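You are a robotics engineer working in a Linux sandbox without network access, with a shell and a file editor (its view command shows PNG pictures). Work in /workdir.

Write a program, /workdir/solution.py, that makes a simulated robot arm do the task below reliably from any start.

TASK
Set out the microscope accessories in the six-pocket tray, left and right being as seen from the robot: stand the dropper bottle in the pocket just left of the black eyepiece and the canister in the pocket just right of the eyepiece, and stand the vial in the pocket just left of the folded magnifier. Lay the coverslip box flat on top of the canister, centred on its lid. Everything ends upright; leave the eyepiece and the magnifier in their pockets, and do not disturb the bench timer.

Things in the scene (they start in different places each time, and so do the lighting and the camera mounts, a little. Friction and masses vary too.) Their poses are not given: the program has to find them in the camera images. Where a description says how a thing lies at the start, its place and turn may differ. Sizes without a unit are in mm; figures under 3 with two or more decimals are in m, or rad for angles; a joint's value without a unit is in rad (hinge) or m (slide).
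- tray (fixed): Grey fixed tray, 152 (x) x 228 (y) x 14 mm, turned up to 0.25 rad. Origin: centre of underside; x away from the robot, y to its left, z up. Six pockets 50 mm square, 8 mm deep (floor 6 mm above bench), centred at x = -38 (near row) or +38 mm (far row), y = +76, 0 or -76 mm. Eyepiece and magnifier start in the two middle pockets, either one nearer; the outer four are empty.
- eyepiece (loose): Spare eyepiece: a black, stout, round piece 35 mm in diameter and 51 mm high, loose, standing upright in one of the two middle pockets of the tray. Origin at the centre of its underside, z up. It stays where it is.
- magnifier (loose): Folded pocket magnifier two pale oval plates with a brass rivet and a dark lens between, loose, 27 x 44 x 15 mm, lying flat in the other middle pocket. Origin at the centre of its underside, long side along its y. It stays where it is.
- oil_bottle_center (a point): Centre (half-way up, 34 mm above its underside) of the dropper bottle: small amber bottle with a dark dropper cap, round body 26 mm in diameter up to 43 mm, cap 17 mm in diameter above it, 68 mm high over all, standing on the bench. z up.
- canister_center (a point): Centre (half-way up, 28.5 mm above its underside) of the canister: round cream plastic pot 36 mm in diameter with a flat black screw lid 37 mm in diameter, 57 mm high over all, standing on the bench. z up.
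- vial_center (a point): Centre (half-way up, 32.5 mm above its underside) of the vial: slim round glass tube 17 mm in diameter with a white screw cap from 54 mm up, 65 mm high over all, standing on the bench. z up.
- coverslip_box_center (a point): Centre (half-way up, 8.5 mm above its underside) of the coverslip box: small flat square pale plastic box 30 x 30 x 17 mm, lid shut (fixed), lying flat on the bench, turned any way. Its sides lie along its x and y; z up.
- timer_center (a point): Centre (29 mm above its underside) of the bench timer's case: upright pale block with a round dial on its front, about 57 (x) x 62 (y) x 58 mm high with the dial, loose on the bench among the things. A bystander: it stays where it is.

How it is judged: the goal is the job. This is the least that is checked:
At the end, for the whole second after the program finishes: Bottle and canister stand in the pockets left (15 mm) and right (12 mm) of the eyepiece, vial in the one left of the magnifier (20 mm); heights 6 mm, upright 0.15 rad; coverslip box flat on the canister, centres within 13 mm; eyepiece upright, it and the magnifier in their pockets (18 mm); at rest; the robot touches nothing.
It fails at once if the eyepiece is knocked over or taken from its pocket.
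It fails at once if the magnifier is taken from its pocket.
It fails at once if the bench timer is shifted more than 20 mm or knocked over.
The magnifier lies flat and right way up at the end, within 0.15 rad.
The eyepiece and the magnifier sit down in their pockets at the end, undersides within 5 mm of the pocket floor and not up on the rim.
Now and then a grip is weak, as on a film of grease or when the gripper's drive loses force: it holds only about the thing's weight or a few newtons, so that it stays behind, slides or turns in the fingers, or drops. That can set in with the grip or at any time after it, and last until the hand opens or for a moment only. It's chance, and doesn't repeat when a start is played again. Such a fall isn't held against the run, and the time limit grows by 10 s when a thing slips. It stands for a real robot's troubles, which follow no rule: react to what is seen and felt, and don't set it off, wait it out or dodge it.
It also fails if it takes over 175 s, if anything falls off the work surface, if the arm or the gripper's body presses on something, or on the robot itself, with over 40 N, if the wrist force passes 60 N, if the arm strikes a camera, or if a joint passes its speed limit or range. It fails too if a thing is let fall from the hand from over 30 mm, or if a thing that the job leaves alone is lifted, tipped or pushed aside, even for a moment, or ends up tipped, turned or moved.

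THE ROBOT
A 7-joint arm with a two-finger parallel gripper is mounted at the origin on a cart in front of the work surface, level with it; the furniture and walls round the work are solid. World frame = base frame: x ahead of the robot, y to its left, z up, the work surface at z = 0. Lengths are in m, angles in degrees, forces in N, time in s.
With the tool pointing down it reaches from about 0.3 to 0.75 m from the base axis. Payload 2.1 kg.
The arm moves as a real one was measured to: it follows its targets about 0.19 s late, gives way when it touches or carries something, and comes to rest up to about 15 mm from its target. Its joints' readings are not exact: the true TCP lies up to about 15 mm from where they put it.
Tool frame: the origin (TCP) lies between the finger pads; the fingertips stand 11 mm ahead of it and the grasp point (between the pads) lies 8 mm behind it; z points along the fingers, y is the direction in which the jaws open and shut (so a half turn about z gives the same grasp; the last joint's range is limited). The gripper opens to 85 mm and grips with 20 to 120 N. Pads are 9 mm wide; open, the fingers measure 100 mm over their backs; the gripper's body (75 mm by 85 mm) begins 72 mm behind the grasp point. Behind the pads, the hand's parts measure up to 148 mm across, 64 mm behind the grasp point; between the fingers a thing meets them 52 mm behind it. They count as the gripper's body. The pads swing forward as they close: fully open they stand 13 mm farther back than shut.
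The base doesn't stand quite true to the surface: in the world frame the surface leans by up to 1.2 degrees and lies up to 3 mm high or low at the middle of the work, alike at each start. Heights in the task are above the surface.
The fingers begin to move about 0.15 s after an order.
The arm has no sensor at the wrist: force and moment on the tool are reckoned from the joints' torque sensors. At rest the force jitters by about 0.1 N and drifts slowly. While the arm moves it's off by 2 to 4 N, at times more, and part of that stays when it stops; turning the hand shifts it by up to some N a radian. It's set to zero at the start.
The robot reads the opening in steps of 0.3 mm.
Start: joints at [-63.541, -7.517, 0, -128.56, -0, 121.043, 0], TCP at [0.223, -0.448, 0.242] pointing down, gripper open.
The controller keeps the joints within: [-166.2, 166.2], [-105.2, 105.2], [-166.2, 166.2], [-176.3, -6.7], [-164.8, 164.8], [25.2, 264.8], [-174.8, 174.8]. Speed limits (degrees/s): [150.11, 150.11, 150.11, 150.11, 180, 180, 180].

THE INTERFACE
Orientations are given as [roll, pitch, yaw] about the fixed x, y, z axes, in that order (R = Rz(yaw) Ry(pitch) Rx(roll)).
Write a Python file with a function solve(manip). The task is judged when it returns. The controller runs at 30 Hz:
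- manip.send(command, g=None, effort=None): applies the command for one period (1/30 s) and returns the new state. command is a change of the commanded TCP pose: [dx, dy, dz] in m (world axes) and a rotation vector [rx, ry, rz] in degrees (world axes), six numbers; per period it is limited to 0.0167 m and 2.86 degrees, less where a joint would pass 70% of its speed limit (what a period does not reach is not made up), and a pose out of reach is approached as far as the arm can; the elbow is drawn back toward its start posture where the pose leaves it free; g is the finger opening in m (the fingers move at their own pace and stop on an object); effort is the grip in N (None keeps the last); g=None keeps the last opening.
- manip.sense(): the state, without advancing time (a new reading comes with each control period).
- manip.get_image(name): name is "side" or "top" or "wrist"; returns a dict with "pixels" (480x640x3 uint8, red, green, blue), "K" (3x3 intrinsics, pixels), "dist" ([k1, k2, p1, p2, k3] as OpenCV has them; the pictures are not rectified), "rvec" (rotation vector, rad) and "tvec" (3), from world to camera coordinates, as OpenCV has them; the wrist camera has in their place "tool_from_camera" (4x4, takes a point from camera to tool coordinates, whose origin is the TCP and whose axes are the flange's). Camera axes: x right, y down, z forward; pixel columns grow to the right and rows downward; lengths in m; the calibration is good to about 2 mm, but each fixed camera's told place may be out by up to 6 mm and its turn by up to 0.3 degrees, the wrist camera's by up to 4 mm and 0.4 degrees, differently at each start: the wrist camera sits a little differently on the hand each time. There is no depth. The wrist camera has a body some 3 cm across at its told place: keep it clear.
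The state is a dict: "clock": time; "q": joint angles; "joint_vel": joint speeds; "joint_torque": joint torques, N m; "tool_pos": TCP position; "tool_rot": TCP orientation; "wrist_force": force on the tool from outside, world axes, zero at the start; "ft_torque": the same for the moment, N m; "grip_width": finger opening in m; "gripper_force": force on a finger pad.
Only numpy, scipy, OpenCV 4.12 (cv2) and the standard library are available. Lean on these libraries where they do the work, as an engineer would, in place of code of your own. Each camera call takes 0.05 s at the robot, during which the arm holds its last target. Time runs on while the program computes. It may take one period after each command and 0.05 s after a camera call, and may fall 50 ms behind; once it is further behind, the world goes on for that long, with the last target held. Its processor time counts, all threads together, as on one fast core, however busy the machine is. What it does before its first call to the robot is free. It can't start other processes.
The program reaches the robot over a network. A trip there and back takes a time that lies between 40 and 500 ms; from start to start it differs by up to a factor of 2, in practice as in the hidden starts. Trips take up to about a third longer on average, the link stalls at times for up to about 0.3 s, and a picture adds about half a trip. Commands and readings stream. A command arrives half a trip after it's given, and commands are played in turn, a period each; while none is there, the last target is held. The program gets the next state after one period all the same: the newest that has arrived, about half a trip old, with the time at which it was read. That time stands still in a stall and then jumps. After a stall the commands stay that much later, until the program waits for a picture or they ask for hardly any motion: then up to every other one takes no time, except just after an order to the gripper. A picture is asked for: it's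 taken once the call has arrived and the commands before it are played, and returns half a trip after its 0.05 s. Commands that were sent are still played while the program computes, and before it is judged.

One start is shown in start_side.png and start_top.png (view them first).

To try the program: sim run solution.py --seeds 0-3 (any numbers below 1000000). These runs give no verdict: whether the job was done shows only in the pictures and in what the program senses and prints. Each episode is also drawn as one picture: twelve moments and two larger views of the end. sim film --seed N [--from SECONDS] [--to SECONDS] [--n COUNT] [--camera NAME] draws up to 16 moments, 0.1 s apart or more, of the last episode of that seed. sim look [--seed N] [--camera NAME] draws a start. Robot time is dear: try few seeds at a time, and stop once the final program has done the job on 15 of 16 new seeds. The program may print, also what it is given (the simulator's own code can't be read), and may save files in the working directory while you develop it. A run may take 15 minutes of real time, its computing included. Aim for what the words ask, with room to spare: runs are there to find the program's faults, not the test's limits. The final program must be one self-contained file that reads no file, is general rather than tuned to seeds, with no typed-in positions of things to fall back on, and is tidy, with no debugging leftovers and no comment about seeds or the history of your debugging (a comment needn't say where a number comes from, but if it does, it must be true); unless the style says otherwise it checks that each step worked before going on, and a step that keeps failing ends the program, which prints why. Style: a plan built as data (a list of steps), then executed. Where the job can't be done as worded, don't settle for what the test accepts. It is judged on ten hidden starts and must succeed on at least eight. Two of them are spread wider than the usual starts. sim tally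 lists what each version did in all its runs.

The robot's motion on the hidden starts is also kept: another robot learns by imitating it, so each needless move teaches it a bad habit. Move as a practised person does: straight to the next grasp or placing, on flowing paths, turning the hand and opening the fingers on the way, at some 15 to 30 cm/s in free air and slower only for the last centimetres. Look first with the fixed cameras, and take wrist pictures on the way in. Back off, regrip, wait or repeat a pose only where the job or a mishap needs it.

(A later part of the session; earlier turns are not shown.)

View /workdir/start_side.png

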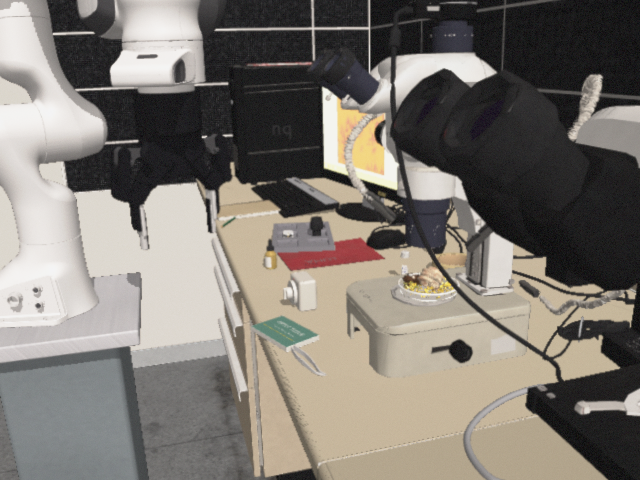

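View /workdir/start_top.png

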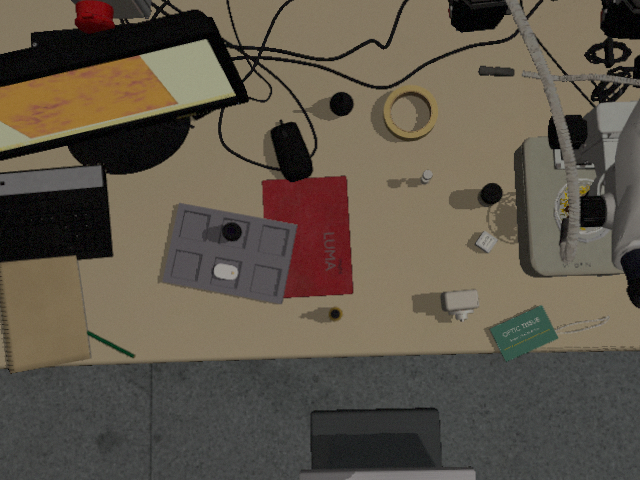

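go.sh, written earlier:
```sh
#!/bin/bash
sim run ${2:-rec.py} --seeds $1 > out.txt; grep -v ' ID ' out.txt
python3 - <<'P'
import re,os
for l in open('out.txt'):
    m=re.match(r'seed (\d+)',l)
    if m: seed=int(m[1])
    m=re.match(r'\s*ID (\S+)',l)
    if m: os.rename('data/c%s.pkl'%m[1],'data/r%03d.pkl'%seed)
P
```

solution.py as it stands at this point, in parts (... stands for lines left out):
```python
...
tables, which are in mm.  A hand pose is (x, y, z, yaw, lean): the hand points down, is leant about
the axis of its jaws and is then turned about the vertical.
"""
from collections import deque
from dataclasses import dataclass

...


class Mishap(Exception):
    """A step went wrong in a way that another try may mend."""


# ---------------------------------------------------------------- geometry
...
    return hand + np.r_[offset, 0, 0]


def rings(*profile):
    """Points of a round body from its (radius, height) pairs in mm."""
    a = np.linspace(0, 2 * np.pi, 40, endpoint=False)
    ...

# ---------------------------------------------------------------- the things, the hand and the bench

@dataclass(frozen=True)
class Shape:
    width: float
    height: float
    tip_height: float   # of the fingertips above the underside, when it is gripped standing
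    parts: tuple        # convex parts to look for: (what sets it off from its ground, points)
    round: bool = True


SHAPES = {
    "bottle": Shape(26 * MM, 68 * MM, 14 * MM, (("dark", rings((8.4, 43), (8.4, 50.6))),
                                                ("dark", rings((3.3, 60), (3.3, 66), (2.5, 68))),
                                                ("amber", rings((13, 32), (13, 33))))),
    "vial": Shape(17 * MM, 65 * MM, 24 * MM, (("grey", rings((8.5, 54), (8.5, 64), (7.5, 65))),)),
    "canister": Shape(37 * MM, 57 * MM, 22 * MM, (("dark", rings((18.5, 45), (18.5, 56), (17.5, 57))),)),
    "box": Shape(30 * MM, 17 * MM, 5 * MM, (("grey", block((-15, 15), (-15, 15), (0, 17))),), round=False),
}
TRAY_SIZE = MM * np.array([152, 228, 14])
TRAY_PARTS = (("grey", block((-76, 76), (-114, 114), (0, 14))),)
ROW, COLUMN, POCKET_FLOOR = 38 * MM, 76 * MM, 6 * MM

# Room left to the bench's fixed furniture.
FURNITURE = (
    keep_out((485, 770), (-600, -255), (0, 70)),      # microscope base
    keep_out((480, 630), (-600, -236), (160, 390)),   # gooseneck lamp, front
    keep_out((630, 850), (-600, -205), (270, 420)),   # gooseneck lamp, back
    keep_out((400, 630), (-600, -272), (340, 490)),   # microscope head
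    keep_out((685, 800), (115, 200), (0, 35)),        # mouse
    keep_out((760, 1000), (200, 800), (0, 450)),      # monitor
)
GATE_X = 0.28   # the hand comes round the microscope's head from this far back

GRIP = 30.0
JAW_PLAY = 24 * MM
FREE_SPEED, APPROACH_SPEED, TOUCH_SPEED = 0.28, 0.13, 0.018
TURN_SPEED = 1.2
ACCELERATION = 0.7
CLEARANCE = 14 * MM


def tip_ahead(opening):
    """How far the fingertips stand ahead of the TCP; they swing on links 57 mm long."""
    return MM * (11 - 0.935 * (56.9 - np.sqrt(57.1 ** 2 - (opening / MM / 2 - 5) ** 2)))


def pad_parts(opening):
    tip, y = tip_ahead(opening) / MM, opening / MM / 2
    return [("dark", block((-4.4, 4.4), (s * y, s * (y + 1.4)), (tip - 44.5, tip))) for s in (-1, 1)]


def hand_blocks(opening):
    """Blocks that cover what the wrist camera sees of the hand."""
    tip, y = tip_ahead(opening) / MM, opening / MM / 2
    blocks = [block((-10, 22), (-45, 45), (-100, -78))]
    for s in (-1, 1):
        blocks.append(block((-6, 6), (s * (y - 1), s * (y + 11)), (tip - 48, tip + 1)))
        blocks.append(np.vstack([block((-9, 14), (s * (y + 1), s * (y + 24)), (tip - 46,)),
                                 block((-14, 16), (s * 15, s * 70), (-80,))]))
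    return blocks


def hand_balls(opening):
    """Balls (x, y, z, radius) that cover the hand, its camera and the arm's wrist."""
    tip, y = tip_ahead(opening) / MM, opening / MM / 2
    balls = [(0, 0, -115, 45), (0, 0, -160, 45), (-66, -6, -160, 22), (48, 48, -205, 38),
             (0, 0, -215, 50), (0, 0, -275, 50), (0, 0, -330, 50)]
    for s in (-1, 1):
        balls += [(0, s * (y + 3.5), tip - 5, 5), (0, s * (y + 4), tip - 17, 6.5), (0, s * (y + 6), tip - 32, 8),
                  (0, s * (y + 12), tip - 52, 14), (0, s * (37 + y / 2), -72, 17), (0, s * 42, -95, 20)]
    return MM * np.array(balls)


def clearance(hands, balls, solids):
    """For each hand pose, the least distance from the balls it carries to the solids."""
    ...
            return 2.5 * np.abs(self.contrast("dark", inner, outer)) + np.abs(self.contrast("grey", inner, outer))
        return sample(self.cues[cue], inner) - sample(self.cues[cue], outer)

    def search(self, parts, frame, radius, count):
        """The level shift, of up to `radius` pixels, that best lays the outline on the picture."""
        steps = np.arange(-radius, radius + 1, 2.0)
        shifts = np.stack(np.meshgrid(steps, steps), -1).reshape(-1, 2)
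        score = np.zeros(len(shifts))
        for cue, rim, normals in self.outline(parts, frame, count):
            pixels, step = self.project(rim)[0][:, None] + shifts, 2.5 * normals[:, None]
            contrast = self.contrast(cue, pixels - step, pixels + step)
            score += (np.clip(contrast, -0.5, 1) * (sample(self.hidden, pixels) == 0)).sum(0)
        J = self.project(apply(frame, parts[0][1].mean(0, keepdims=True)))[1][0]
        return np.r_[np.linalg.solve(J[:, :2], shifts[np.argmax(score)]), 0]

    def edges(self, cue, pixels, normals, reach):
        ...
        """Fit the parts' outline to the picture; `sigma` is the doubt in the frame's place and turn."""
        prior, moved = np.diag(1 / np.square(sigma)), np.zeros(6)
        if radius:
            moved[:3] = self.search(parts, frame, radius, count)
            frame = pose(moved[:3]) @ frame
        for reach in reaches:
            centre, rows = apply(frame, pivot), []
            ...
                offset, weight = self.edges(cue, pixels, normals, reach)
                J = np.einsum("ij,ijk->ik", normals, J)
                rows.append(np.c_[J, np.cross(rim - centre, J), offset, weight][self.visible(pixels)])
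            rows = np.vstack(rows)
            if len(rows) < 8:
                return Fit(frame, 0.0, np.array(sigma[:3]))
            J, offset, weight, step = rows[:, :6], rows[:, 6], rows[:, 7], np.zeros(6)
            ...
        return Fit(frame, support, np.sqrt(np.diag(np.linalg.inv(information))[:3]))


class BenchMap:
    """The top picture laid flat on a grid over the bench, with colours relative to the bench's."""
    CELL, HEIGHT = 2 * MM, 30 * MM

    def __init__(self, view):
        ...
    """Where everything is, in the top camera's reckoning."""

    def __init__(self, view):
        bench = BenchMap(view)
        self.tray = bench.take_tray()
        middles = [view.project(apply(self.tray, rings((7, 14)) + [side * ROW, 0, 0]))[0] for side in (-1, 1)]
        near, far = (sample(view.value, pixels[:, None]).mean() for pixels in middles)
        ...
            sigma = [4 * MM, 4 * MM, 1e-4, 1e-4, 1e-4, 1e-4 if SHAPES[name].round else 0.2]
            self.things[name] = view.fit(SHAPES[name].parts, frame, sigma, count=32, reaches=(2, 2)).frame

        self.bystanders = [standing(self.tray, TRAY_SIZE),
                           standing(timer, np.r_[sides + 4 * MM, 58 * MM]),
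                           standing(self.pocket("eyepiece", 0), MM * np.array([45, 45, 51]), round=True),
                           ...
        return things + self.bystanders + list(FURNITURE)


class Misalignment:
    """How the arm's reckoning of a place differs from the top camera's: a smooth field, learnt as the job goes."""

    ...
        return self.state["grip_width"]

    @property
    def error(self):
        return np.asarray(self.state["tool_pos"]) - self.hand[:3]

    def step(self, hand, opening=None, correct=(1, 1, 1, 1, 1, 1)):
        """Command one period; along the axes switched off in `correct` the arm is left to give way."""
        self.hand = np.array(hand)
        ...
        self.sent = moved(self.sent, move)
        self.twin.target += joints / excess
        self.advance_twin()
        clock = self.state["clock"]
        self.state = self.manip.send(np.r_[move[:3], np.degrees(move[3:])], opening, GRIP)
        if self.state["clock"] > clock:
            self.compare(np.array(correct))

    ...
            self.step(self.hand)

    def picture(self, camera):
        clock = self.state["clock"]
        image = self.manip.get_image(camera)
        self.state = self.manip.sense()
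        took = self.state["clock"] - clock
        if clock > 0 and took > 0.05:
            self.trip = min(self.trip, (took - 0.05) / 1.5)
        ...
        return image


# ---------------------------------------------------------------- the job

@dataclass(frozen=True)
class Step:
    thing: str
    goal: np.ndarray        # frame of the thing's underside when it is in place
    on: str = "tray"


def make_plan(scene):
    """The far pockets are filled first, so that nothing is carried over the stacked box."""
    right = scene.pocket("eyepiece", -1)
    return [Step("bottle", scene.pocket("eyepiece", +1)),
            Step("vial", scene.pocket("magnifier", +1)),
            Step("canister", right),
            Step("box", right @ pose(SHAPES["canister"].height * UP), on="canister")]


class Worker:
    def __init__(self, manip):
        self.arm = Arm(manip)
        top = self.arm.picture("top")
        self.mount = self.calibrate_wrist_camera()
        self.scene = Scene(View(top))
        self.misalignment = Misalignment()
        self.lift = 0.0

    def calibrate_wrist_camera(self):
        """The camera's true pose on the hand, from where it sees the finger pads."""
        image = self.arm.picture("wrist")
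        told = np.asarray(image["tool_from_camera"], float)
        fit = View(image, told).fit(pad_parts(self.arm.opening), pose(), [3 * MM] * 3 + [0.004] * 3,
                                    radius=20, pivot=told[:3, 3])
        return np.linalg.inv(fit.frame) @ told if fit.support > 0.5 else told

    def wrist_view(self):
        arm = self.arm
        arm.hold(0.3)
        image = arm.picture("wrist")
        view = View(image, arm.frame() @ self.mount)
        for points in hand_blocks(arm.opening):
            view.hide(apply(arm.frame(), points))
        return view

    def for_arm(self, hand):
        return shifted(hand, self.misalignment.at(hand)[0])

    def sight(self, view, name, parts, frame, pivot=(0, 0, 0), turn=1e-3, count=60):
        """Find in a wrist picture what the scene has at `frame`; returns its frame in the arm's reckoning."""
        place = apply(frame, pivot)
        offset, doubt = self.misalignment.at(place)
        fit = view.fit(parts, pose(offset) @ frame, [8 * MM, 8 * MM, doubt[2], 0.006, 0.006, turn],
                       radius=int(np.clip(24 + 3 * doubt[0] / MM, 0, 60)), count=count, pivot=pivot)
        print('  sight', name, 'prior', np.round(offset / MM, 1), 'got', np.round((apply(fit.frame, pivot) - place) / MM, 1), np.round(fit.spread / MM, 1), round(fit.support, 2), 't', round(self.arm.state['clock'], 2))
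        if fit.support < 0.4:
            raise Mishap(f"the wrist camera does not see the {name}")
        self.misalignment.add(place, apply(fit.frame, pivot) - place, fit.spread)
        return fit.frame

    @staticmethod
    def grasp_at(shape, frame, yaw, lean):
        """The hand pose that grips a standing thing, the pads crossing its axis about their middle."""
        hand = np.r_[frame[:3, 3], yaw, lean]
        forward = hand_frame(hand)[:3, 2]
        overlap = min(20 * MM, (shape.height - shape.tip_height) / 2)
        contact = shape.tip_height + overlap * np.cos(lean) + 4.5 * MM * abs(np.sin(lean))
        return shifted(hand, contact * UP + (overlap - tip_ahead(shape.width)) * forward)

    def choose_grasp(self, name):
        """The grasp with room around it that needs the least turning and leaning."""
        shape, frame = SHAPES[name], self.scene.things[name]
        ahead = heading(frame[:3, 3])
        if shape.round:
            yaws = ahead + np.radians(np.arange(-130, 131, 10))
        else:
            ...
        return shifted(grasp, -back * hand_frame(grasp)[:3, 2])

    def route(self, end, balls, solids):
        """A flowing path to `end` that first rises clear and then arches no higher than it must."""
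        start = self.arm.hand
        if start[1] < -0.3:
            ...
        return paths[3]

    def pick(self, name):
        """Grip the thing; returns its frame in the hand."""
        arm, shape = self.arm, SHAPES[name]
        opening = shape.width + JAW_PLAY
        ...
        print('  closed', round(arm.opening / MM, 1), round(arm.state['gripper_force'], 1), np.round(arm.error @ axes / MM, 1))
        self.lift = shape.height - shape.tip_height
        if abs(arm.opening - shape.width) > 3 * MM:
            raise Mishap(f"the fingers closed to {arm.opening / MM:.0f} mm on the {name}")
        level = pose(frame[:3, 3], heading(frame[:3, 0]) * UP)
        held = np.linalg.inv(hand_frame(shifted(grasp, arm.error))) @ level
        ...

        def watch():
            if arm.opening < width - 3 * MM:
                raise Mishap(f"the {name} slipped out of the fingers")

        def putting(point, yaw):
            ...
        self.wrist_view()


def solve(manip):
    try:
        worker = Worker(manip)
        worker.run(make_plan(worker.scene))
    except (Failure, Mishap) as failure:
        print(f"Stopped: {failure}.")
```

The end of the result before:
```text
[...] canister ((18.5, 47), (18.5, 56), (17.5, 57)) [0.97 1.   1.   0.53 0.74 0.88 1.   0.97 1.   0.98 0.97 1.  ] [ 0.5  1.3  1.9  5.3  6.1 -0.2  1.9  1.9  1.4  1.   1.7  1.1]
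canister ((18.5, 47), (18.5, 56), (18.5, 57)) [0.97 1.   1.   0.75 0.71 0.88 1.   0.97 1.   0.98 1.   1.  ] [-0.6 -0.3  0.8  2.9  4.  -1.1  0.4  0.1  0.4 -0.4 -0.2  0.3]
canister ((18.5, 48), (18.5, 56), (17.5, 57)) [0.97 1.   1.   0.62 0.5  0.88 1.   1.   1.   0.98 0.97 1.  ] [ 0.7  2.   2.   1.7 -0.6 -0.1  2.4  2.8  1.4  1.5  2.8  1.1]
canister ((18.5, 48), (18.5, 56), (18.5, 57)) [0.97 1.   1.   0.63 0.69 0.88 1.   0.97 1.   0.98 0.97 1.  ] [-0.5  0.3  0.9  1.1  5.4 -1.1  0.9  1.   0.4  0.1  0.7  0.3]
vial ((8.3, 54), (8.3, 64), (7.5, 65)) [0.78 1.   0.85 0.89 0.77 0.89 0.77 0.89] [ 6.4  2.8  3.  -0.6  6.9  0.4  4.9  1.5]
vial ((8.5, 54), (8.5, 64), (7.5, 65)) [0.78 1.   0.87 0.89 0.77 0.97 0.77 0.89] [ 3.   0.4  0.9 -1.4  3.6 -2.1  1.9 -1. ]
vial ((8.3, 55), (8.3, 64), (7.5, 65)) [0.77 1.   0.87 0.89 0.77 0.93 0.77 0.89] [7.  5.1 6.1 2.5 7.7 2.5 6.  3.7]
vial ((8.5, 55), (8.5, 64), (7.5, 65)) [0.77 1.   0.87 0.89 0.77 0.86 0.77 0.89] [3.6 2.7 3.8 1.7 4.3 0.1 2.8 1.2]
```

```bash
cd /workdir; cp solution.py v1.py; cat > job_part.py <<'E'
# ---------------------------------------------------------------- the job

@dataclass(frozen=True)
class Step:
    thing: str
    on: str             # "tray", or the thing to stack it on
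    beside: str = ""    # for the tray: what is in the middle of the pocket's row
    side: int = 0


# The pockets farthest from the loose things come first, so that nothing is carried over the stack.
PLAN = [
    Step("bottle", on="tray", beside="eyepiece", side=LEFT),
    Step("vial", on="tray", beside="magnifier", side=LEFT),
    Step("canister", on="tray", beside="eyepiece", side=RIGHT),
    Step("box", on="canister"),
]


def crowding(room):
    """The cost, on a par with radians of turning, of having too little room."""
    return 250 * np.maximum(CLEARANCE - room, 0)


def grasp_at(shape, frame, yaw, lean):
    """The hand pose that grips the thing, with the fingertips clear of what it rests on."""
    hand = np.r_[shape.centre(frame), yaw, lean]
    corner = 4.5 * MM * abs(np.sin(lean))
    if is_upright(frame):
        overlap = min(20 * MM, (shape.height - shape.tip_height) / 2)
        hand[:3] = frame[:3, 3] + (shape.tip_height + overlap * np.cos(lean) + corner) * UP
    else:
        depth = shape.width / 2 if is_lying(frame) else shape.height / 2
        overlap = min(12 * MM, (depth - MM - corner) / np.cos(lean))
    return shifted(hand, (overlap - tip_ahead(shape.width)) * hand_rotation(hand)[:, 2])


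def drawn_back(hand, distance):
    return shifted(hand, -distance * hand_rotation(hand)[:, 2])


def holding(held, point, yaw, lean):
    """The hand pose that brings the origin of the held thing to the point."""
    hand = np.r_[point, yaw, lean]
    return shifted(hand, -hand_rotation(hand) @ held[:3, 3])


class Worker:
    def __init__(self, manip):
        self.arm = Arm(manip)
        top = self.arm.picture("top")
        self.mount = self.calibrate_wrist_camera()
        self.scene = Scene(View(top))
        self.misalignment = Misalignment()
        self.lift = 0.0   # how far the next move must first go straight up

    # ------------------------------------------------------------ looking

    def calibrate_wrist_camera(self):
        """The camera's true pose on the hand, from where it sees the finger pads."""
        image = self.arm.picture("wrist")
        told = np.asarray(image["tool_from_camera"], float)
        fit = View(image, told).fit(pad_parts(self.arm.opening), pose(), [3 * MM] * 3 + [0.004] * 3,
                                    radius=20, pivot=told[:3, 3])
        return np.linalg.inv(fit.frame) @ told if fit.support > 0.5 else told

    def wrist_view(self):
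        arm = self.arm
        arm.hold(0.3)
        image = arm.picture("wrist")
        view = View(image, arm.frame() @ self.mount)
        for points in hand_blocks(arm.opening):
            view.hide(apply(arm.frame(), points))
        return view

    def sight(self, view, name, parts, frame, pivot=(0, 0, 0), turn=1e-3, count=60):
        """Find in a wrist picture what the scene has at `frame`.  The fit is in the arm's reckoning."""
        place = apply(frame, pivot)
        offset, doubt = self.misalignment.at(place)
        if not is_upright(frame):
            doubt = np.hypot(doubt, 3 * MM)
        fit = view.fit(parts, pose(offset) @ frame, [8 * MM, 8 * MM, doubt[2], 0.006, 0.006, turn],
                       radius=int(min(24 + 3 * doubt[0] / MM, 60)), count=count, pivot=pivot)
        if fit.support < 0.45:
            raise Mishap(f"the wrist camera does not see the {name}", name)
        if is_upright(frame):
            self.misalignment.add(place, apply(fit.frame, pivot) - place, fit.spread)
        return fit

    def inspect_grip(self, view, shape, held):
        """The held thing's frame in the hand as the picture has it, or None if it is not to be made out."""
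        hand, best = self.arm.frame(), None
        for slide in np.arange(0, shape.height - shape.tip_height, 7 * MM):
            fit = view.fit(shape.parts_anywhere, hand @ held @ pose(-slide * UP), [2 * MM, 2 * MM, 3 * MM] + [0.01] * 3)
            if slide == 0 and fit.support > 0.6:
                seen = np.linalg.inv(hand) @ fit.frame
                return held if np.linalg.norm((seen - held)[:3, 3]) < 3 * MM else seen
            if best is None or fit.support > best.support:
                best = fit
        return np.linalg.inv(hand) @ best.frame if best.support > 0.6 else None

    def review(self, lost=None):
        """Draw back out of the top camera's way, check every thing and look for those that have gone astray."""
        ahead = np.clip(heading(self.arm.hand), -0.2, 0.5)
        yaw = np.clip(self.arm.hand[3], ahead - np.pi / 2, ahead + np.pi / 2)
        self.travel(np.r_[REST_REACH * np.cos(ahead), REST_REACH * np.sin(ahead), REST_HEIGHT, yaw, 0])
        self.arm.hold(0.2)
        view = View(self.arm.picture("top"))
        astray = [name for name in SHAPES if name == lost or not self.scene.confirm(view, name)]
        traces = {name: self.scene.traces(view, name, astray) for name in astray}
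        for name in astray:
            del self.scene.things[name]
        for name in astray:
            if not any(self.locate(name, point) for point in traces[name]):
                raise Failure(f"the {name} is nowhere to be found")

    def locate(self, name, point):
        """Look closely at a point for a thing that may stand or lie any way; enters it in the scene if it is there."""
        shape, arm = SHAPES[name], self.arm
        hands = np.array([drawn_back(np.r_[point[:2], 0.02, yaw, lean], 0.11)
                          for yaw in heading(point) + np.radians(np.arange(-120, 121, 20))
                          for lean in np.radians([0, -15, 15, -28, 28])])
        hands[:, :3] += 30 * MM * hand_rotation(hands)[:, :, 0]
        room = clearance(hands, hand_balls(WIDE_OPEN), FURNITURE)
        self.travel(self.choose(hands, self.effort(hands) + crowding(room)), WIDE_OPEN)
        view = self.wrist_view()
        offset = self.misalignment.at(point)[0]
        guesses = []
        for frame, anchor in shape.resting_frames():
            floor = self.scene.floor(point, name)
            frame = pose(point - anchor * [1, 1, 0] + floor * UP + offset) @ frame
            parts = shape.parts_for(frame, True)
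            shift, score = view.search(parts, frame, 54, 24, stride=3)
            guesses.append((score, pose(shift) @ frame, parts))
        guesses.sort(key=lambda guess: guess[0] + is_upright(guess[1]), reverse=True)
        sigma = [5 * MM, 5 * MM, 5 * MM if floor else 2 * MM, 1e-3, 1e-3, 0.15]
        fit = max((view.fit(parts, frame, sigma, pivot=shape.height / 2 * UP) for _, frame, parts in guesses[:10]),
                  key=lambda fit: fit.support)
        if fit.support < 0.5:
            return False
        if name == "box" and is_upright(fit.frame) and not view.shows_print(apply(fit.frame, BOX_LABEL)):
            fit.frame = fit.frame @ pose(shape.height * UP, [np.pi, 0, 0])
        self.scene.things[name] = pose(-offset) @ fit.frame
        print(f"{arm.clock:5.1f} s: found the {name} {'upright' if is_upright(fit.frame) else 'fallen over'}")
        return True

    # ------------------------------------------------------------ choosing and making moves

    def effort(self, hands):
        """The cost of the turning and leaning that the hand poses call for."""
        return (0.5 * np.abs(hands[:, 3] - self.arm.hand[3]) + 0.6 * np.abs(hands[:, 3] - heading(hands.T))
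                + 5 * np.abs(hands[:, 4]))

    def choose(self, hands, costs):
        """The cheapest of the hand poses that the arm can get to."""
        for i in np.argsort(costs)[:40]:
            if self.arm.can_reach(hands[i]):
                return hands[i]
        raise Failure("the arm cannot reach the place")

    def route(self, end, balls, solids):
        """A flowing path to `end` that first rises clear and then arches no higher than it must."""
        start, offset = self.arm.hand, self.misalignment.at(end)[0]
        end = shifted(end, offset)
        if start[1] < MICROSCOPE_SIDE:
            paths = [curve([start, np.r_[GATE_X, y, (start[2] + end[2]) / 2, 0.2 * start[3:] + 0.8 * end[3:]], end])
                     for y in np.arange(-0.25, 0.11, 0.025)]
            room = np.array([min(clearance(path[:-15:4], balls, FURNITURE).min(), CLEARANCE) for path in paths])
            return paths[np.argmax(room > room.max() - 3 * MM)]
        back = -hand_rotation(np.r_[start[:4], np.clip(start[4], -0.4, 0.4)])[:, 2]
        back /= back[2]
        paths, rooms = [], []
        for height in max(start[2] + 1.4 * self.lift, end[2]) + np.arange(0, 0.08, 0.01):
            climb = height - start[2]
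            first = shifted(start, min(climb, 2 * self.lift) * back + max(climb - 2 * self.lift, 0) * UP)
            last = shifted(end, (height - end[2]) * UP)
            span = (last - first) * min(0.3, 0.11 / (np.linalg.norm((last - first)[:2]) + 1e-6))
            controls = np.array([start, shifted(start, 0.6 * self.lift * back), first, first + span,
                                 last - span, last - 0.15 * span, end])
            controls[:, 3:] = start[3:] + np.outer([0, 0, 0, 0.3, 0.9, 1, 1], end[3:] - start[3:])
            paths.append(curve(controls))
            way = paths[-1][::3]
            way = way[np.min([np.linalg.norm((way - at)[:, :2], axis=1) for at in (start, end)], axis=0) > 20 * MM]
            rooms.append(clearance(shifted(way, -offset), balls, solids).min() if len(way) else CLEARANCE)
            if rooms[-1] >= CLEARANCE:
                return paths[-1]
        return paths[np.argmax(np.array(rooms) > max(rooms) - 3 * MM)]

    def travel(self, end, opening=None, carried=None, load=np.zeros((0, 4)), watch=None):
        """Go to a hand pose given in the scene's reckoning, clear of everything but the thing carried."""
        balls = np.vstack([hand_balls(opening or self.arm.opening), load])
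        path = self.route(end, balls, self.scene.solids(but=[carried]))
        self.lift = 0.0
        self.arm.follow(path, FREE_SPEED, opening, watch)

    def choose_grasp(self, name):
        """The grasp with room around it that takes the least effort, and the lean at which to put the thing down.

        A fallen thing is gripped from beyond its top end, so that a quarter turn about the jaws raises it.
        Where there is no room for that, it is gripped from above, to be moved out into the open first.
        """
        shape, frame = SHAPES[name], self.scene.things[name]
        ahead, quarters = heading(frame[:3, 3]), np.pi / 2 * np.arange(-4, 5)
        if is_lying(frame):
            yaws = heading(frame[:3, 2]) + quarters[::2]
        else:
            yaws = ahead + np.radians(np.arange(-130, 131, 10)) if shape.round else heading(frame[:3, 0]) + quarters
        options = []
        for yaw in yaws[np.abs(yaws - ahead) < np.radians(150)]:
            options += [(yaw, lean, lean) for lean in np.radians([0, -7, 7, -14, 14, -21, 21, -28, 28])]
            if not is_upright(frame):
                signs = [np.sign(np.cos(yaw - heading(frame[:3, 2])))] if is_lying(frame) else [-1, 1]
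                options += [(yaw, sign * lean, sign * (lean - np.pi / 2)) for sign in signs for lean in np.radians([35, 45])]
        hands = np.array([grasp_at(shape, frame, yaw, lean) for yaw, lean, _ in options])
        backs = np.array([drawn_back(hand, shape.stand_off) for hand in hands])
        balls, solids = hand_balls(shape.width + JAW_PLAY), self.scene.solids(but=[name]) + list(FURNITURE)
        room = np.min([clearance(h, balls, solids) for h in (hands, (hands + backs) / 2, backs)], axis=0)
        raises = np.array([lean != final for _, lean, final in options])
        grasp = self.choose(hands, self.effort(hands) + crowding(room) - 8 * raises)
        return grasp, options[np.argmin(np.abs(hands - grasp).sum(1))][2]

    # ------------------------------------------------------------ picking and placing

    def pick(self, name, grasp):
        """Grip the thing; returns its frame in the hand."""
        arm, shape, believed = self.arm, SHAPES[name], self.scene.things[name]
        self.travel(drawn_back(grasp, shape.stand_off), shape.width + JAW_PLAY)
        turns = not shape.round or is_lying(believed)
        parts = shape.parts_for(believed, self.scene.floor(believed[:3, 3], name) > 0)
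        frame = self.sight(self.wrist_view(), name, parts, believed, turn=0.1 if turns else 1e-3).frame
        grasp = grasp_at(shape, frame, grasp[3] + twist(believed, frame)[5], grasp[4])

        calm = arm.force

        def guard():
            if arm.force > calm + 15:
                raise Mishap(f"the fingers struck something on the way to the {name}", name)

        self.lift = shape.stand_off
        arm.follow(curve([arm.hand] + [drawn_back(grasp, share * shape.stand_off) for share in (0.7, 0.35, 0)]),
                   APPROACH_SPEED, watch=guard)
        arm.settle(lambda error: (np.abs(error @ hand_rotation(grasp)) < MM * np.array([1.5, 2, 5])).all(), 1.0)
        self.close()
        if not -4 * MM < arm.opening - shape.width < 2 * MM:
            raise Mishap(f"the fingers closed to {arm.opening / MM:.0f} mm on the {name}", name)
        if is_upright(frame):
            frame = pose(frame[:3, 3], heading(frame[:3, 0]) * UP)
        self.lift = shape.height - shape.tip_height if is_upright(frame) else 50 * MM
        held = np.linalg.inv(hand_frame(shifted(grasp, arm.error))) @ frame
        held[1, 3] = 0
        return held

    def close(self):
        arm, wide, widths = self.arm, self.arm.opening, deque(maxlen=3)
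        for _ in range(round(2 / DT)):
            clock = arm.clock
            arm.hold(DT, 0.0)
            if arm.clock > clock:
                widths.append(arm.opening)
            if len(widths) == 3 and np.ptp(widths) < 0.5 * MM and arm.opening < wide - 2 * MM:
                return

    def carry(self, name, held, end):
        """Carry the thing, high enough even if it slides down between the fingers."""
        shape, origin = SHAPES[name], self.arm.hand

        def watch():
            if self.arm.opening < EMPTY:
                barely_moved = np.linalg.norm(self.arm.state["tool_pos"][:2] - origin[:2]) < 0.08
                raise Mishap(f"the {name} slipped out of the fingers", None if barely_moved else name)

        heights = np.array([-shape.slack, 0, 20 * MM]) + shape.width / 2
        load = np.c_[apply(held, np.outer(heights, UP)), np.full(3, shape.width / 2)]
        self.travel(end, carried=name, load=load, watch=watch)

    def place(self, step, held):
        arm, scene, name, shape = self.arm, self.scene, step.thing, SHAPES[step.thing]
        goal, lean = scene.goal(step), arm.hand[4]
        hands = np.array([holding(held, goal, yaw, lean) for yaw in heading(goal) + np.radians(np.arange(-130, 131, 5))])
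        room = clearance(hands, hand_balls(shape.width + JAW_PLAY), scene.solids(but=[name, step.on]) + list(FURNITURE))
        hand = self.choose(hands, np.abs(hands[:, 3] - arm.hand[3]) + crowding(room))

        if step.on == "tray":
            self.carry(name, held, drawn_back(hand, (shape.slack + 24 * MM) / np.cos(lean)))
        else:   # from a little to one side, where the load does not hide the lid
            self.carry(name, held, shifted(drawn_back(hand, 60 * MM), 18 * MM * hand_rotation(hand)[:, 0]))
        view = self.wrist_view()
        if arm.opening < EMPTY:
            raise Mishap(f"the {name} slipped out of the fingers", name)
        seen = self.inspect_grip(view, shape, held)
        if seen is not held:
            print(f"{arm.clock:5.1f} s: the {name} has shifted in the fingers")
        if seen is not None:
            held = seen
        view.hide(apply(arm.frame() @ held, shape.hull))
        if step.on == "tray":
            pivot = apply(np.linalg.inv(scene.tray), goal)
            fit = self.sight(view, "tray", TRAY_PARTS, scene.tray, pivot, turn=0.01, count=200)
        else:
            pivot = SHAPES[step.on].height * UP
            fit = self.sight(view, step.on, SHAPES[step.on].parts, scene.things[step.on], pivot)
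        doubt = fit.spread[2] if seen is not None else shape.slack
        self.set_down(name, holding(held, apply(fit.frame, pivot), hand[3], lean), doubt)
        scene.things[name] = pose(goal, heading((hand_rotation(hand) @ held[:3, 0])) * UP)

    def stand_up(self, name, held, lean):
        """Put a fallen thing down on a free part of the bench, with the hand at the given lean."""
        arm, shape = self.arm, SHAPES[name]
        raises = abs(lean - arm.hand[4]) > 1
        lean = lean if raises else 0.0
        hands = []
        for spot in np.stack(np.meshgrid(*SPARE_AREA, [0.0]), -1).reshape(-1, 3):
            for yaw in heading(spot) + np.radians(np.arange(-120, 121, 30) if raises else [-90, 90]):
                hand = np.r_[spot, yaw, lean]
                body = apply(hand_frame(hand) @ held, shape.hull)
                hands.append(shifted(hand, np.r_[(spot - body.mean(0))[:2], -body[:, 2].min()]))
        hands, solids = np.array(hands), self.scene.solids(but=[name]) + list(FURNITURE)
        elbow_room = np.r_[apply(held, shape.height / 2 * UP), 55 * MM]
        room = clearance(hands, np.vstack([hand_balls(shape.width + JAW_PLAY), elbow_room]), solids)
        costs = (np.abs(hands[:, 3] - arm.hand[3]) + np.abs(hands[:, 3] - heading(hands.T)) / 2
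                 + 5 * np.linalg.norm((hands - arm.hand)[:, :2], axis=1) + crowding(room))
        hand = self.choose(hands, costs)
        self.carry(name, held, shifted(hand, 40 * MM * UP))
        self.set_down(name, shifted(hand, self.misalignment.at(hand)[0]), 10 * MM)
        self.scene.things[name] = shape.settled(hand_frame(hand) @ held)

    def set_down(self, name, hand, doubt):
        """Lower the thing until its support is felt, take the pressure off and let go."""
        arm, shape, forces = self.arm, SHAPES[name], []
        near = shifted(hand, min(4 * MM + 1.5 * doubt, arm.hand[2] - hand[2] - 5 * MM) * UP)
        descent = list(timed(curve([arm.hand, shifted(near, 0.5 * (arm.hand[2] - near[2]) * UP), near]), APPROACH_SPEED))
        quick = len(descent)
        descent += [shifted(near, -drop * UP)
                    for drop in np.arange(0, near[2] - hand[2] + 15 * MM + min(doubt, 10 * MM), TOUCH_SPEED * DT)[1:]]
        felt = False
        for i, target in enumerate(descent):
            arm.step(target, correct=(1, 1, 1, 1, 1, 1) if i < quick else (1, 1, 0, 0, 0, 0))
            forces.append(arm.force)
            if i > 4 and sorted(forces[-4:])[-2] > np.median(forces) + (2.5 if i >= quick else 6):
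                felt = True
                break
        gripped = arm.opening > EMPTY
        arm.step(np.r_[arm.hand[:2], arm.state["tool_pos"][2], arm.hand[3:]], correct=np.zeros(6))
        arm.hold(0.25, shape.width + JAW_PLAY)
        self.lift = max(shape.height - shape.tip_height, 25 * MM)
        if not gripped:
            raise Mishap(f"the {name} slipped out of the fingers", name)
        if not felt or arm.error[2] + arm.hand[2] > near[2] + 2 * MM:
            raise Mishap(f"the {name} did not touch down where it should", name)

    # ------------------------------------------------------------ running the plan

    def attempt(self, step):
        """Put the thing in its place or, if it has fallen over, nearer to standing."""
        name = step.thing
        grasp, lean = self.choose_grasp(name)
        held = self.pick(name, grasp)
        if is_upright(self.scene.things[name]):
            self.place(step, held)
            print(f"{self.arm.clock:5.1f} s: placed the {name}")
        else:
            self.stand_up(name, held, lean)

    def recover(self, mishap):
        """Free the fingers and, unless the thing is thought to have stayed behind, look for it."""
        print(f"{self.arm.clock:5.1f} s: {mishap}")
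        self.arm.hold(0.3, max(self.arm.opening, 40 * MM))
        if mishap.astray:
            self.review(mishap.astray)

    def run(self, plan):
        tries, reviewed = Counter(), False
        while True:
            step = next((step for step in plan if not self.scene.fulfils(step)), None)
            if step is None and reviewed:
                return
            if self.arm.clock > TIME_LIMIT:
                raise Failure("time has run out")
            if step is None:
                self.review()
                reviewed = True
                continue
            tries[step] += 1
            if tries[step] > TRIES:
                raise Failure(f"the {step.thing} is still not in place after {TRIES} tries")
            try:
                reviewed = False
                self.attempt(step)
            except Mishap as mishap:
                self.recover(mishap)


def solve(manip):
    try:
        Worker(manip).run(PLAN)
        print("Done: the top camera shows everything in its place.")
    except Failure as failure:
        print(f"Stopped: {failure}.")
E
python3 - <<'E'
s=open('v1.py').read()
s=s[:s.index('# ---------------------------------------------------------------- the job')]+open('job_part.py').read()
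def rep(a,b):
    global s
    assert s.count(a)==1,(a,s.count(a));s=s.replace(a,b)
rep("from collections import deque","from collections import Counter, deque")
rep('''may mend."""
''','''may mend; `astray` names a thing whose place is now in doubt."""

    def __init__(self, message, astray):
        super().__init__(message)
        self.astray = astray
''')
rep('''def rings(''','''def is_upright(frame):
    return frame[2, 2] > 0.7


def is_lying(frame):
    return abs(frame[2, 2]) <= 0.7


def rings(''')
a=s.index("@dataclass(frozen=True)\nclass Shape");b=s.index("TRAY_SIZE =")
s=s[:a]+'''@dataclass(frozen=True)
class Shape:
    """A loose thing, with its origin at the centre of its underside."""
    width: float
    height: float
    tip_height: float   # of the fingertips above the underside, when it is gripped standing
    parts: tuple        # convex parts that show from above: (cue that sets it off from the bench, points)
    flank: tuple = ()   # further parts that show when it lies on its side
    round: bool = True

    @property
    def hull(self):
        r, h = self.width / 2 / MM, self.height / MM
        return rings((r, 0), (r, h)) if self.round else block((-r, r), (-r, r), (0, h))

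    @property
    def stand_off(self):
        """How far back along the fingers a grasp is looked at from."""
        return max(self.height + 20 * MM - self.tip_height, 50 * MM)

    @property
    def slack(self):
        """How far it is reckoned to be able to slide down in a weak grip."""
        return min(self.height - self.tip_height, 25 * MM)

    @property
    def parts_anywhere(self):
        """The parts, with cues that also work against the grey tray."""
        return tuple(("any" if cue == "grey" else cue, points) for cue, points in self.parts)

    def parts_for(self, frame, on_grey):
        parts = self.parts_anywhere if on_grey else self.parts
        if is_upright(frame) or not self.flank:
            return parts
        return tuple(part for part in parts if part[0] != "amber") + self.flank if is_lying(frame) else self.flank

    def centre(self, frame):
        return apply(frame, self.height / 2 * UP)

    def solid(self, frame):
        return standing(frame, [self.width, self.width, self.height], self.round)

    def resting_frames(self):
        """The ways it can rest on the ground, each with the place of its most telling part."""
        turns = np.radians(np.arange(0, 360, 10))
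        frames = [pose(rotvec=turn * UP) for turn in turns[:1 if self.round else 9]]
        frames += [pose(rotvec=turn * UP) @ pose(self.width / 2 * UP, [0, np.pi / 2, 0]) for turn in turns]
        if self.round and self.height < 2 * self.width:
            frames.append(pose(self.height * UP, [np.pi, 0, 0]))
        return [(frame, apply(frame, self.parts[-1][1].mean(0))) for frame in frames]

    def settled(self, frame):
        """The frame in which it comes to rest on the bench when let go at `frame`."""
        axis = frame[:3, 2] * [1, 1, 0] if is_lying(frame) else np.sign(frame[2, 2]) * UP
        turn = Rotation.align_vectors(axis, frame[:3, 2])[0].as_rotvec()
        frame = pose(self.centre(frame), turn) @ pose(-self.centre(frame)) @ frame
        return pose(-apply(frame, self.hull)[:, 2].min() * UP) @ frame


SHAPES = {
    "bottle": Shape(26 * MM, 68 * MM, 14 * MM,
                    parts=(("dark", rings((8.4, 43), (8.4, 50.6))), ("dark", rings((3.3, 60), (3.3, 66), (2.5, 68))),
                           ("amber", rings((13, 32), (13, 33)))),
                    flank=(("any", rings((12, 0), (13, 2), (13, 33), (11, 38), (8, 41))),)),
    "vial": Shape(17 * MM, 65 * MM, 24 * MM, parts=(("grey", rings((8.6, 54), (8.6, 64), (7.6, 65))),),
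                  flank=(("any", rings((7.5, 1), (7.5, 28))),)),
    "canister": Shape(37 * MM, 57 * MM, 22 * MM, parts=(("dark", rings((18.5, 44), (18.5, 56), (18, 57))),),
                      flank=(("any", rings((18, 0), (18, 44))),)),
    "box": Shape(30 * MM, 17 * MM, 5 * MM, parts=(("grey", block((-14.9, 14.9), (-14.9, 14.9), (0, 17))),), round=False),
}
BOX_LABEL = block((-9, 9), (-9, 9), (17,))
'''+s[b:]
rep("6 * MM\n\n# Room","6 * MM\nLEFT, RIGHT = 1, -1\n\n# Room")
rep("GATE_X = 0.28   # the hand comes round the microscope's head from this far back","""MICROSCOPE_SIDE, GATE_X = -0.35, 0.28   # from beyond this y, the hand comes round the microscope at about this x
REST_REACH, REST_HEIGHT = 0.32, 0.17    # where the hand leaves the top camera's view free
SPARE_AREA = np.arange(0.45, 0.63, 0.04), np.arange(-0.12, 0.13, 0.04)""")
rep("JAW_PLAY = 24 * MM","JAW_PLAY, WIDE_OPEN, EMPTY = 22 * MM, 85 * MM, 3 * MM")
rep("CLEARANCE = 14 * MM","CLEARANCE = 14 * MM\nTRIES, TIME_LIMIT = 8, 160")
rep('''radius, count):
        """The level shift, of up to `radius` pixels, that best lays the outline on the picture."""
        steps = np.arange(-radius, radius + 1, 2.0)''','''radius, count, stride=2):
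        """The level shift, of up to `radius` pixels, that best lays the outline on the picture, and its score."""
        steps = np.arange(-radius, radius + 1, stride)''')
rep('''        score = np.zeros(len(shifts))
''','''        score, total = np.zeros(len(shifts)), 0
''')
rep('''== 0)).sum(0)
''','''== 0)).sum(0)
            total += len(rim)
''')
rep("shifts[np.argmax(score)]), 0]","shifts[np.argmax(score)]), 0], score.max() / total")
rep("self.search(parts, frame, radius, count)\n","self.search(parts, frame, radius, count)[0]\n")
rep('''            rows = np.vstack(rows)
            if len(rows) < 8:''','''            rows = np.vstack(rows)
            if len(rows) < min(count / 3, 20):''')
rep('''

class BenchMap''','''
    def shows_print(self, corners):
        """Whether there are fine dark marks in the area."""
        area = np.zeros_like(self.hidden)
        cv2.fillConvexPoly(area, cv2.convexHull(np.round(self.project(corners)[0]).astype(np.int32)), 1)
        marks = cv2.morphologyEx(self.light, cv2.MORPH_BLACKHAT, np.ones((5, 5)))
        return np.mean(marks[area > 0] > 0.15) > 0.05


class BenchMap''')
rep('''        bench = BenchMap(view)
''','''        bench = self.first_map = BenchMap(view)
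''')
a=s.index("        self.bystanders = [");b=s.index("class Misalignment")
s=s[:a]+'''        self.first_places = dict(self.things)
        self.bystanders = {"tray": standing(self.tray, TRAY_SIZE),
                           "timer": standing(timer, np.r_[sides + 4 * MM, 58 * MM]),
                           "eyepiece": standing(self.pocket("eyepiece", 0), MM * np.array([45, 45, 51]), round=True),
                           "magnifier": standing(self.pocket("magnifier", 0), MM * np.array([40, 48, 15]))}

    def pocket(self, beside, side):
        """The frame of a pocket's floor."""
        return self.tray @ pose([self.rows[beside], side * COLUMN, POCKET_FLOOR])

    def solids(self, but=()):
        solids = {name: SHAPES[name].solid(frame) for name, frame in self.things.items()} | self.bystanders
        return [solid for name, solid in solids.items() if name not in but]

    def goal(self, step):
        """Where the centre of the thing's underside belongs."""
        if step.on == "tray":
            return self.pocket(step.beside, step.side)[:3, 3]
        return apply(self.things[step.on], SHAPES[step.on].height * UP)

    def fulfils(self, step):
        frame = self.things[step.thing]
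        miss = frame[:3, 3] - self.goal(step)
        return is_upright(frame) and np.linalg.norm(miss[:2]) < 8 * MM and abs(miss[2]) < 10 * MM

    def floor(self, point, name):
        """The likely height of what a thing at the point rests on."""
        lid = self.things.get("canister")
        if name == "box" and lid is not None and is_upright(lid) and np.linalg.norm((lid[:3, 3] - point)[:2]) < 20 * MM:
            return lid[2, 3] + SHAPES["canister"].height
        on_tray = self.bystanders["tray"].distance(np.r_[point[:2], POCKET_FLOOR]) < 0
        return (POCKET_FLOOR + TRAY_SIZE[2]) / 2 if on_tray else 0.0

    def confirm(self, view, name):
        """Whether the top picture shows the thing where it is believed to be."""
        shape, frame = SHAPES[name], self.things[name]
        if name == "canister" and self.floor(self.things["box"][:3, 3], "box") > shape.height:
            return self.confirm(view, "box")
        fit = view.fit(shape.parts_for(frame, True), frame, [3 * MM, 3 * MM] + [1e-4] * 3 + [0.05],
                       radius=2, count=32, reaches=(2, 2))
        return fit.support > 0.55 and np.linalg.norm((fit.frame - frame)[:2, 3]) < 6 * MM

    def traces(self, view, name, astray):
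        """The likeliest places of a thing gone astray: where its colour shows and nothing else accounts for it."""
        bench, first = BenchMap(view), self.first_map
        brighter, feet = bench.light - first.light, bench.foot(bench.points, 25 * MM) + 10 * MM * UP
        new = (np.abs(brighter) > 0.15) | (np.abs(bench.blue - first.blue) > 0.07)
        for frame in self.first_places.values():
            new |= np.linalg.norm((feet - frame[:3, 3])[..., :2], axis=-1) < 30 * MM
        for other, frame in self.things.items():
            if other not in astray:
                new &= SHAPES[other].solid(frame).distance(feet) > 8 * MM
        on_tray = self.bystanders["tray"].distance(feet) < 4 * MM
        colour = {"bottle": bench.amber, "canister": ramp(-bench.light, 0.8, 1.4)}.get(
            name, np.where(on_tray, ramp(brighter, 0.1, 0.3), bench.pale))
        score, points = bench.ring(colour * new, 0, 10), []
        while len(points) < 3 and bench.peak(score)[0] > 0.1:
            point = bench.peak(score)[1]
            bench.claim(np.linalg.norm(bench.points - point, axis=-1) < 45 * MM)
            points.append(bench.foot(point, 25 * MM))
        return points


'''+s[b:]
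rep('''    @property
    def error(''','''    @property
    def clock(self):
        return self.state["clock"]

    @property
    def force(self):
        """The upward force on the hand."""
        return self.state["wrist_force"][2]

    @property
    def error(''')
rep('''    def step(self, hand''','''    def can_reach(self, hand):
        """Whether the joints get to the pose by the direct way, without nearing the ends of their range."""
        q = self.twin.target.copy()
        for between in np.r_[np.linspace(self.hand, hand, 20), [hand] * 3]:
            q += joint_step(q, hand_frame(between))
            if (q < JOINT_RANGE[0] + 0.15).any() or (q > JOINT_RANGE[1] - [0.15, 0.15, 0.15, 0.4, 0.15, 0.15, 0.15]).any():
                return False
        return np.abs(twist(kinematics(q)[0], hand_frame(hand))).max() < MM

    def step(self, hand''')
s=s.replace('self.state["clock"] >','self.clock >').replace('clock = self.state["clock"]','clock = self.clock').replace('took = self.state["clock"]','took = self.clock')
open('solution.py','w').write(s)
E
cat > drop.py <<'E'
# development only: opens the fingers in mid-carry to imitate a drop
import numpy as np
exec(open('rec.py').read().replace('def solve(','def solve0('))
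WHICH=eval(open('which.txt').read())
def solve(m):
    def hook(mod,r):
        W=mod.Worker;c0=W.carry;send=r.send;st=dict(n=None);done=set()
        def carry(self,name,held,end):
            if name in WHICH and name not in done:
                done.add(name);st['n']=WHICH[name];st['w']=self.arm.opening
            try: c0(self,name,held,end)
            finally: st['n']=None
        def s2(c,g=None,e=None):
            if st['n'] is not None:
                st['n']-=1
                if st['n']==0: g=st['w']+.006;print('  (forced drop)')
                if st['n']==-7: g=0.
            return send(c,g,e)
        W.carry=carry;r.send=s2
    solve0(m,hook)
E
./go.sh 5-6
```

```text
seed 5: ran (45.54 s, 1.12 s of it while the program computed)
  peaks (forces smoothed over 0.04 s; joint_speed as a share of its limit): {'wrist_N': 5.81, 'joint_speed': 0.55}
  printed:
     10.2 s: placed the bottle
     18.5 s: placed the vial
     27.1 s: placed the canister
     36.0 s: placed the box
    Stopped: the arm cannot reach the place.
seed 6: stopped at 39.50 s: the force at the wrist passed 60 N (39.5 s, 0.82 s of it while the program computed)
  peaks (forces smoothed over 0.04 s; joint_speed as a share of its limit): {'wrist_N': 60.14, 'joint_speed': 0.69}
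  printed:
     11.3 s: placed the bottle
     15.1 s: the wrist camera does not see the vial
     19.8 s: found the vial upright
     28.8 s: placed the vial
     38.2 s: placed the canister
seed 5 drawn, picture: /workdir/pics/film_27_5.png
seed 6 drawn, picture: /workdir/pics/film_27_6.png
2 run
```

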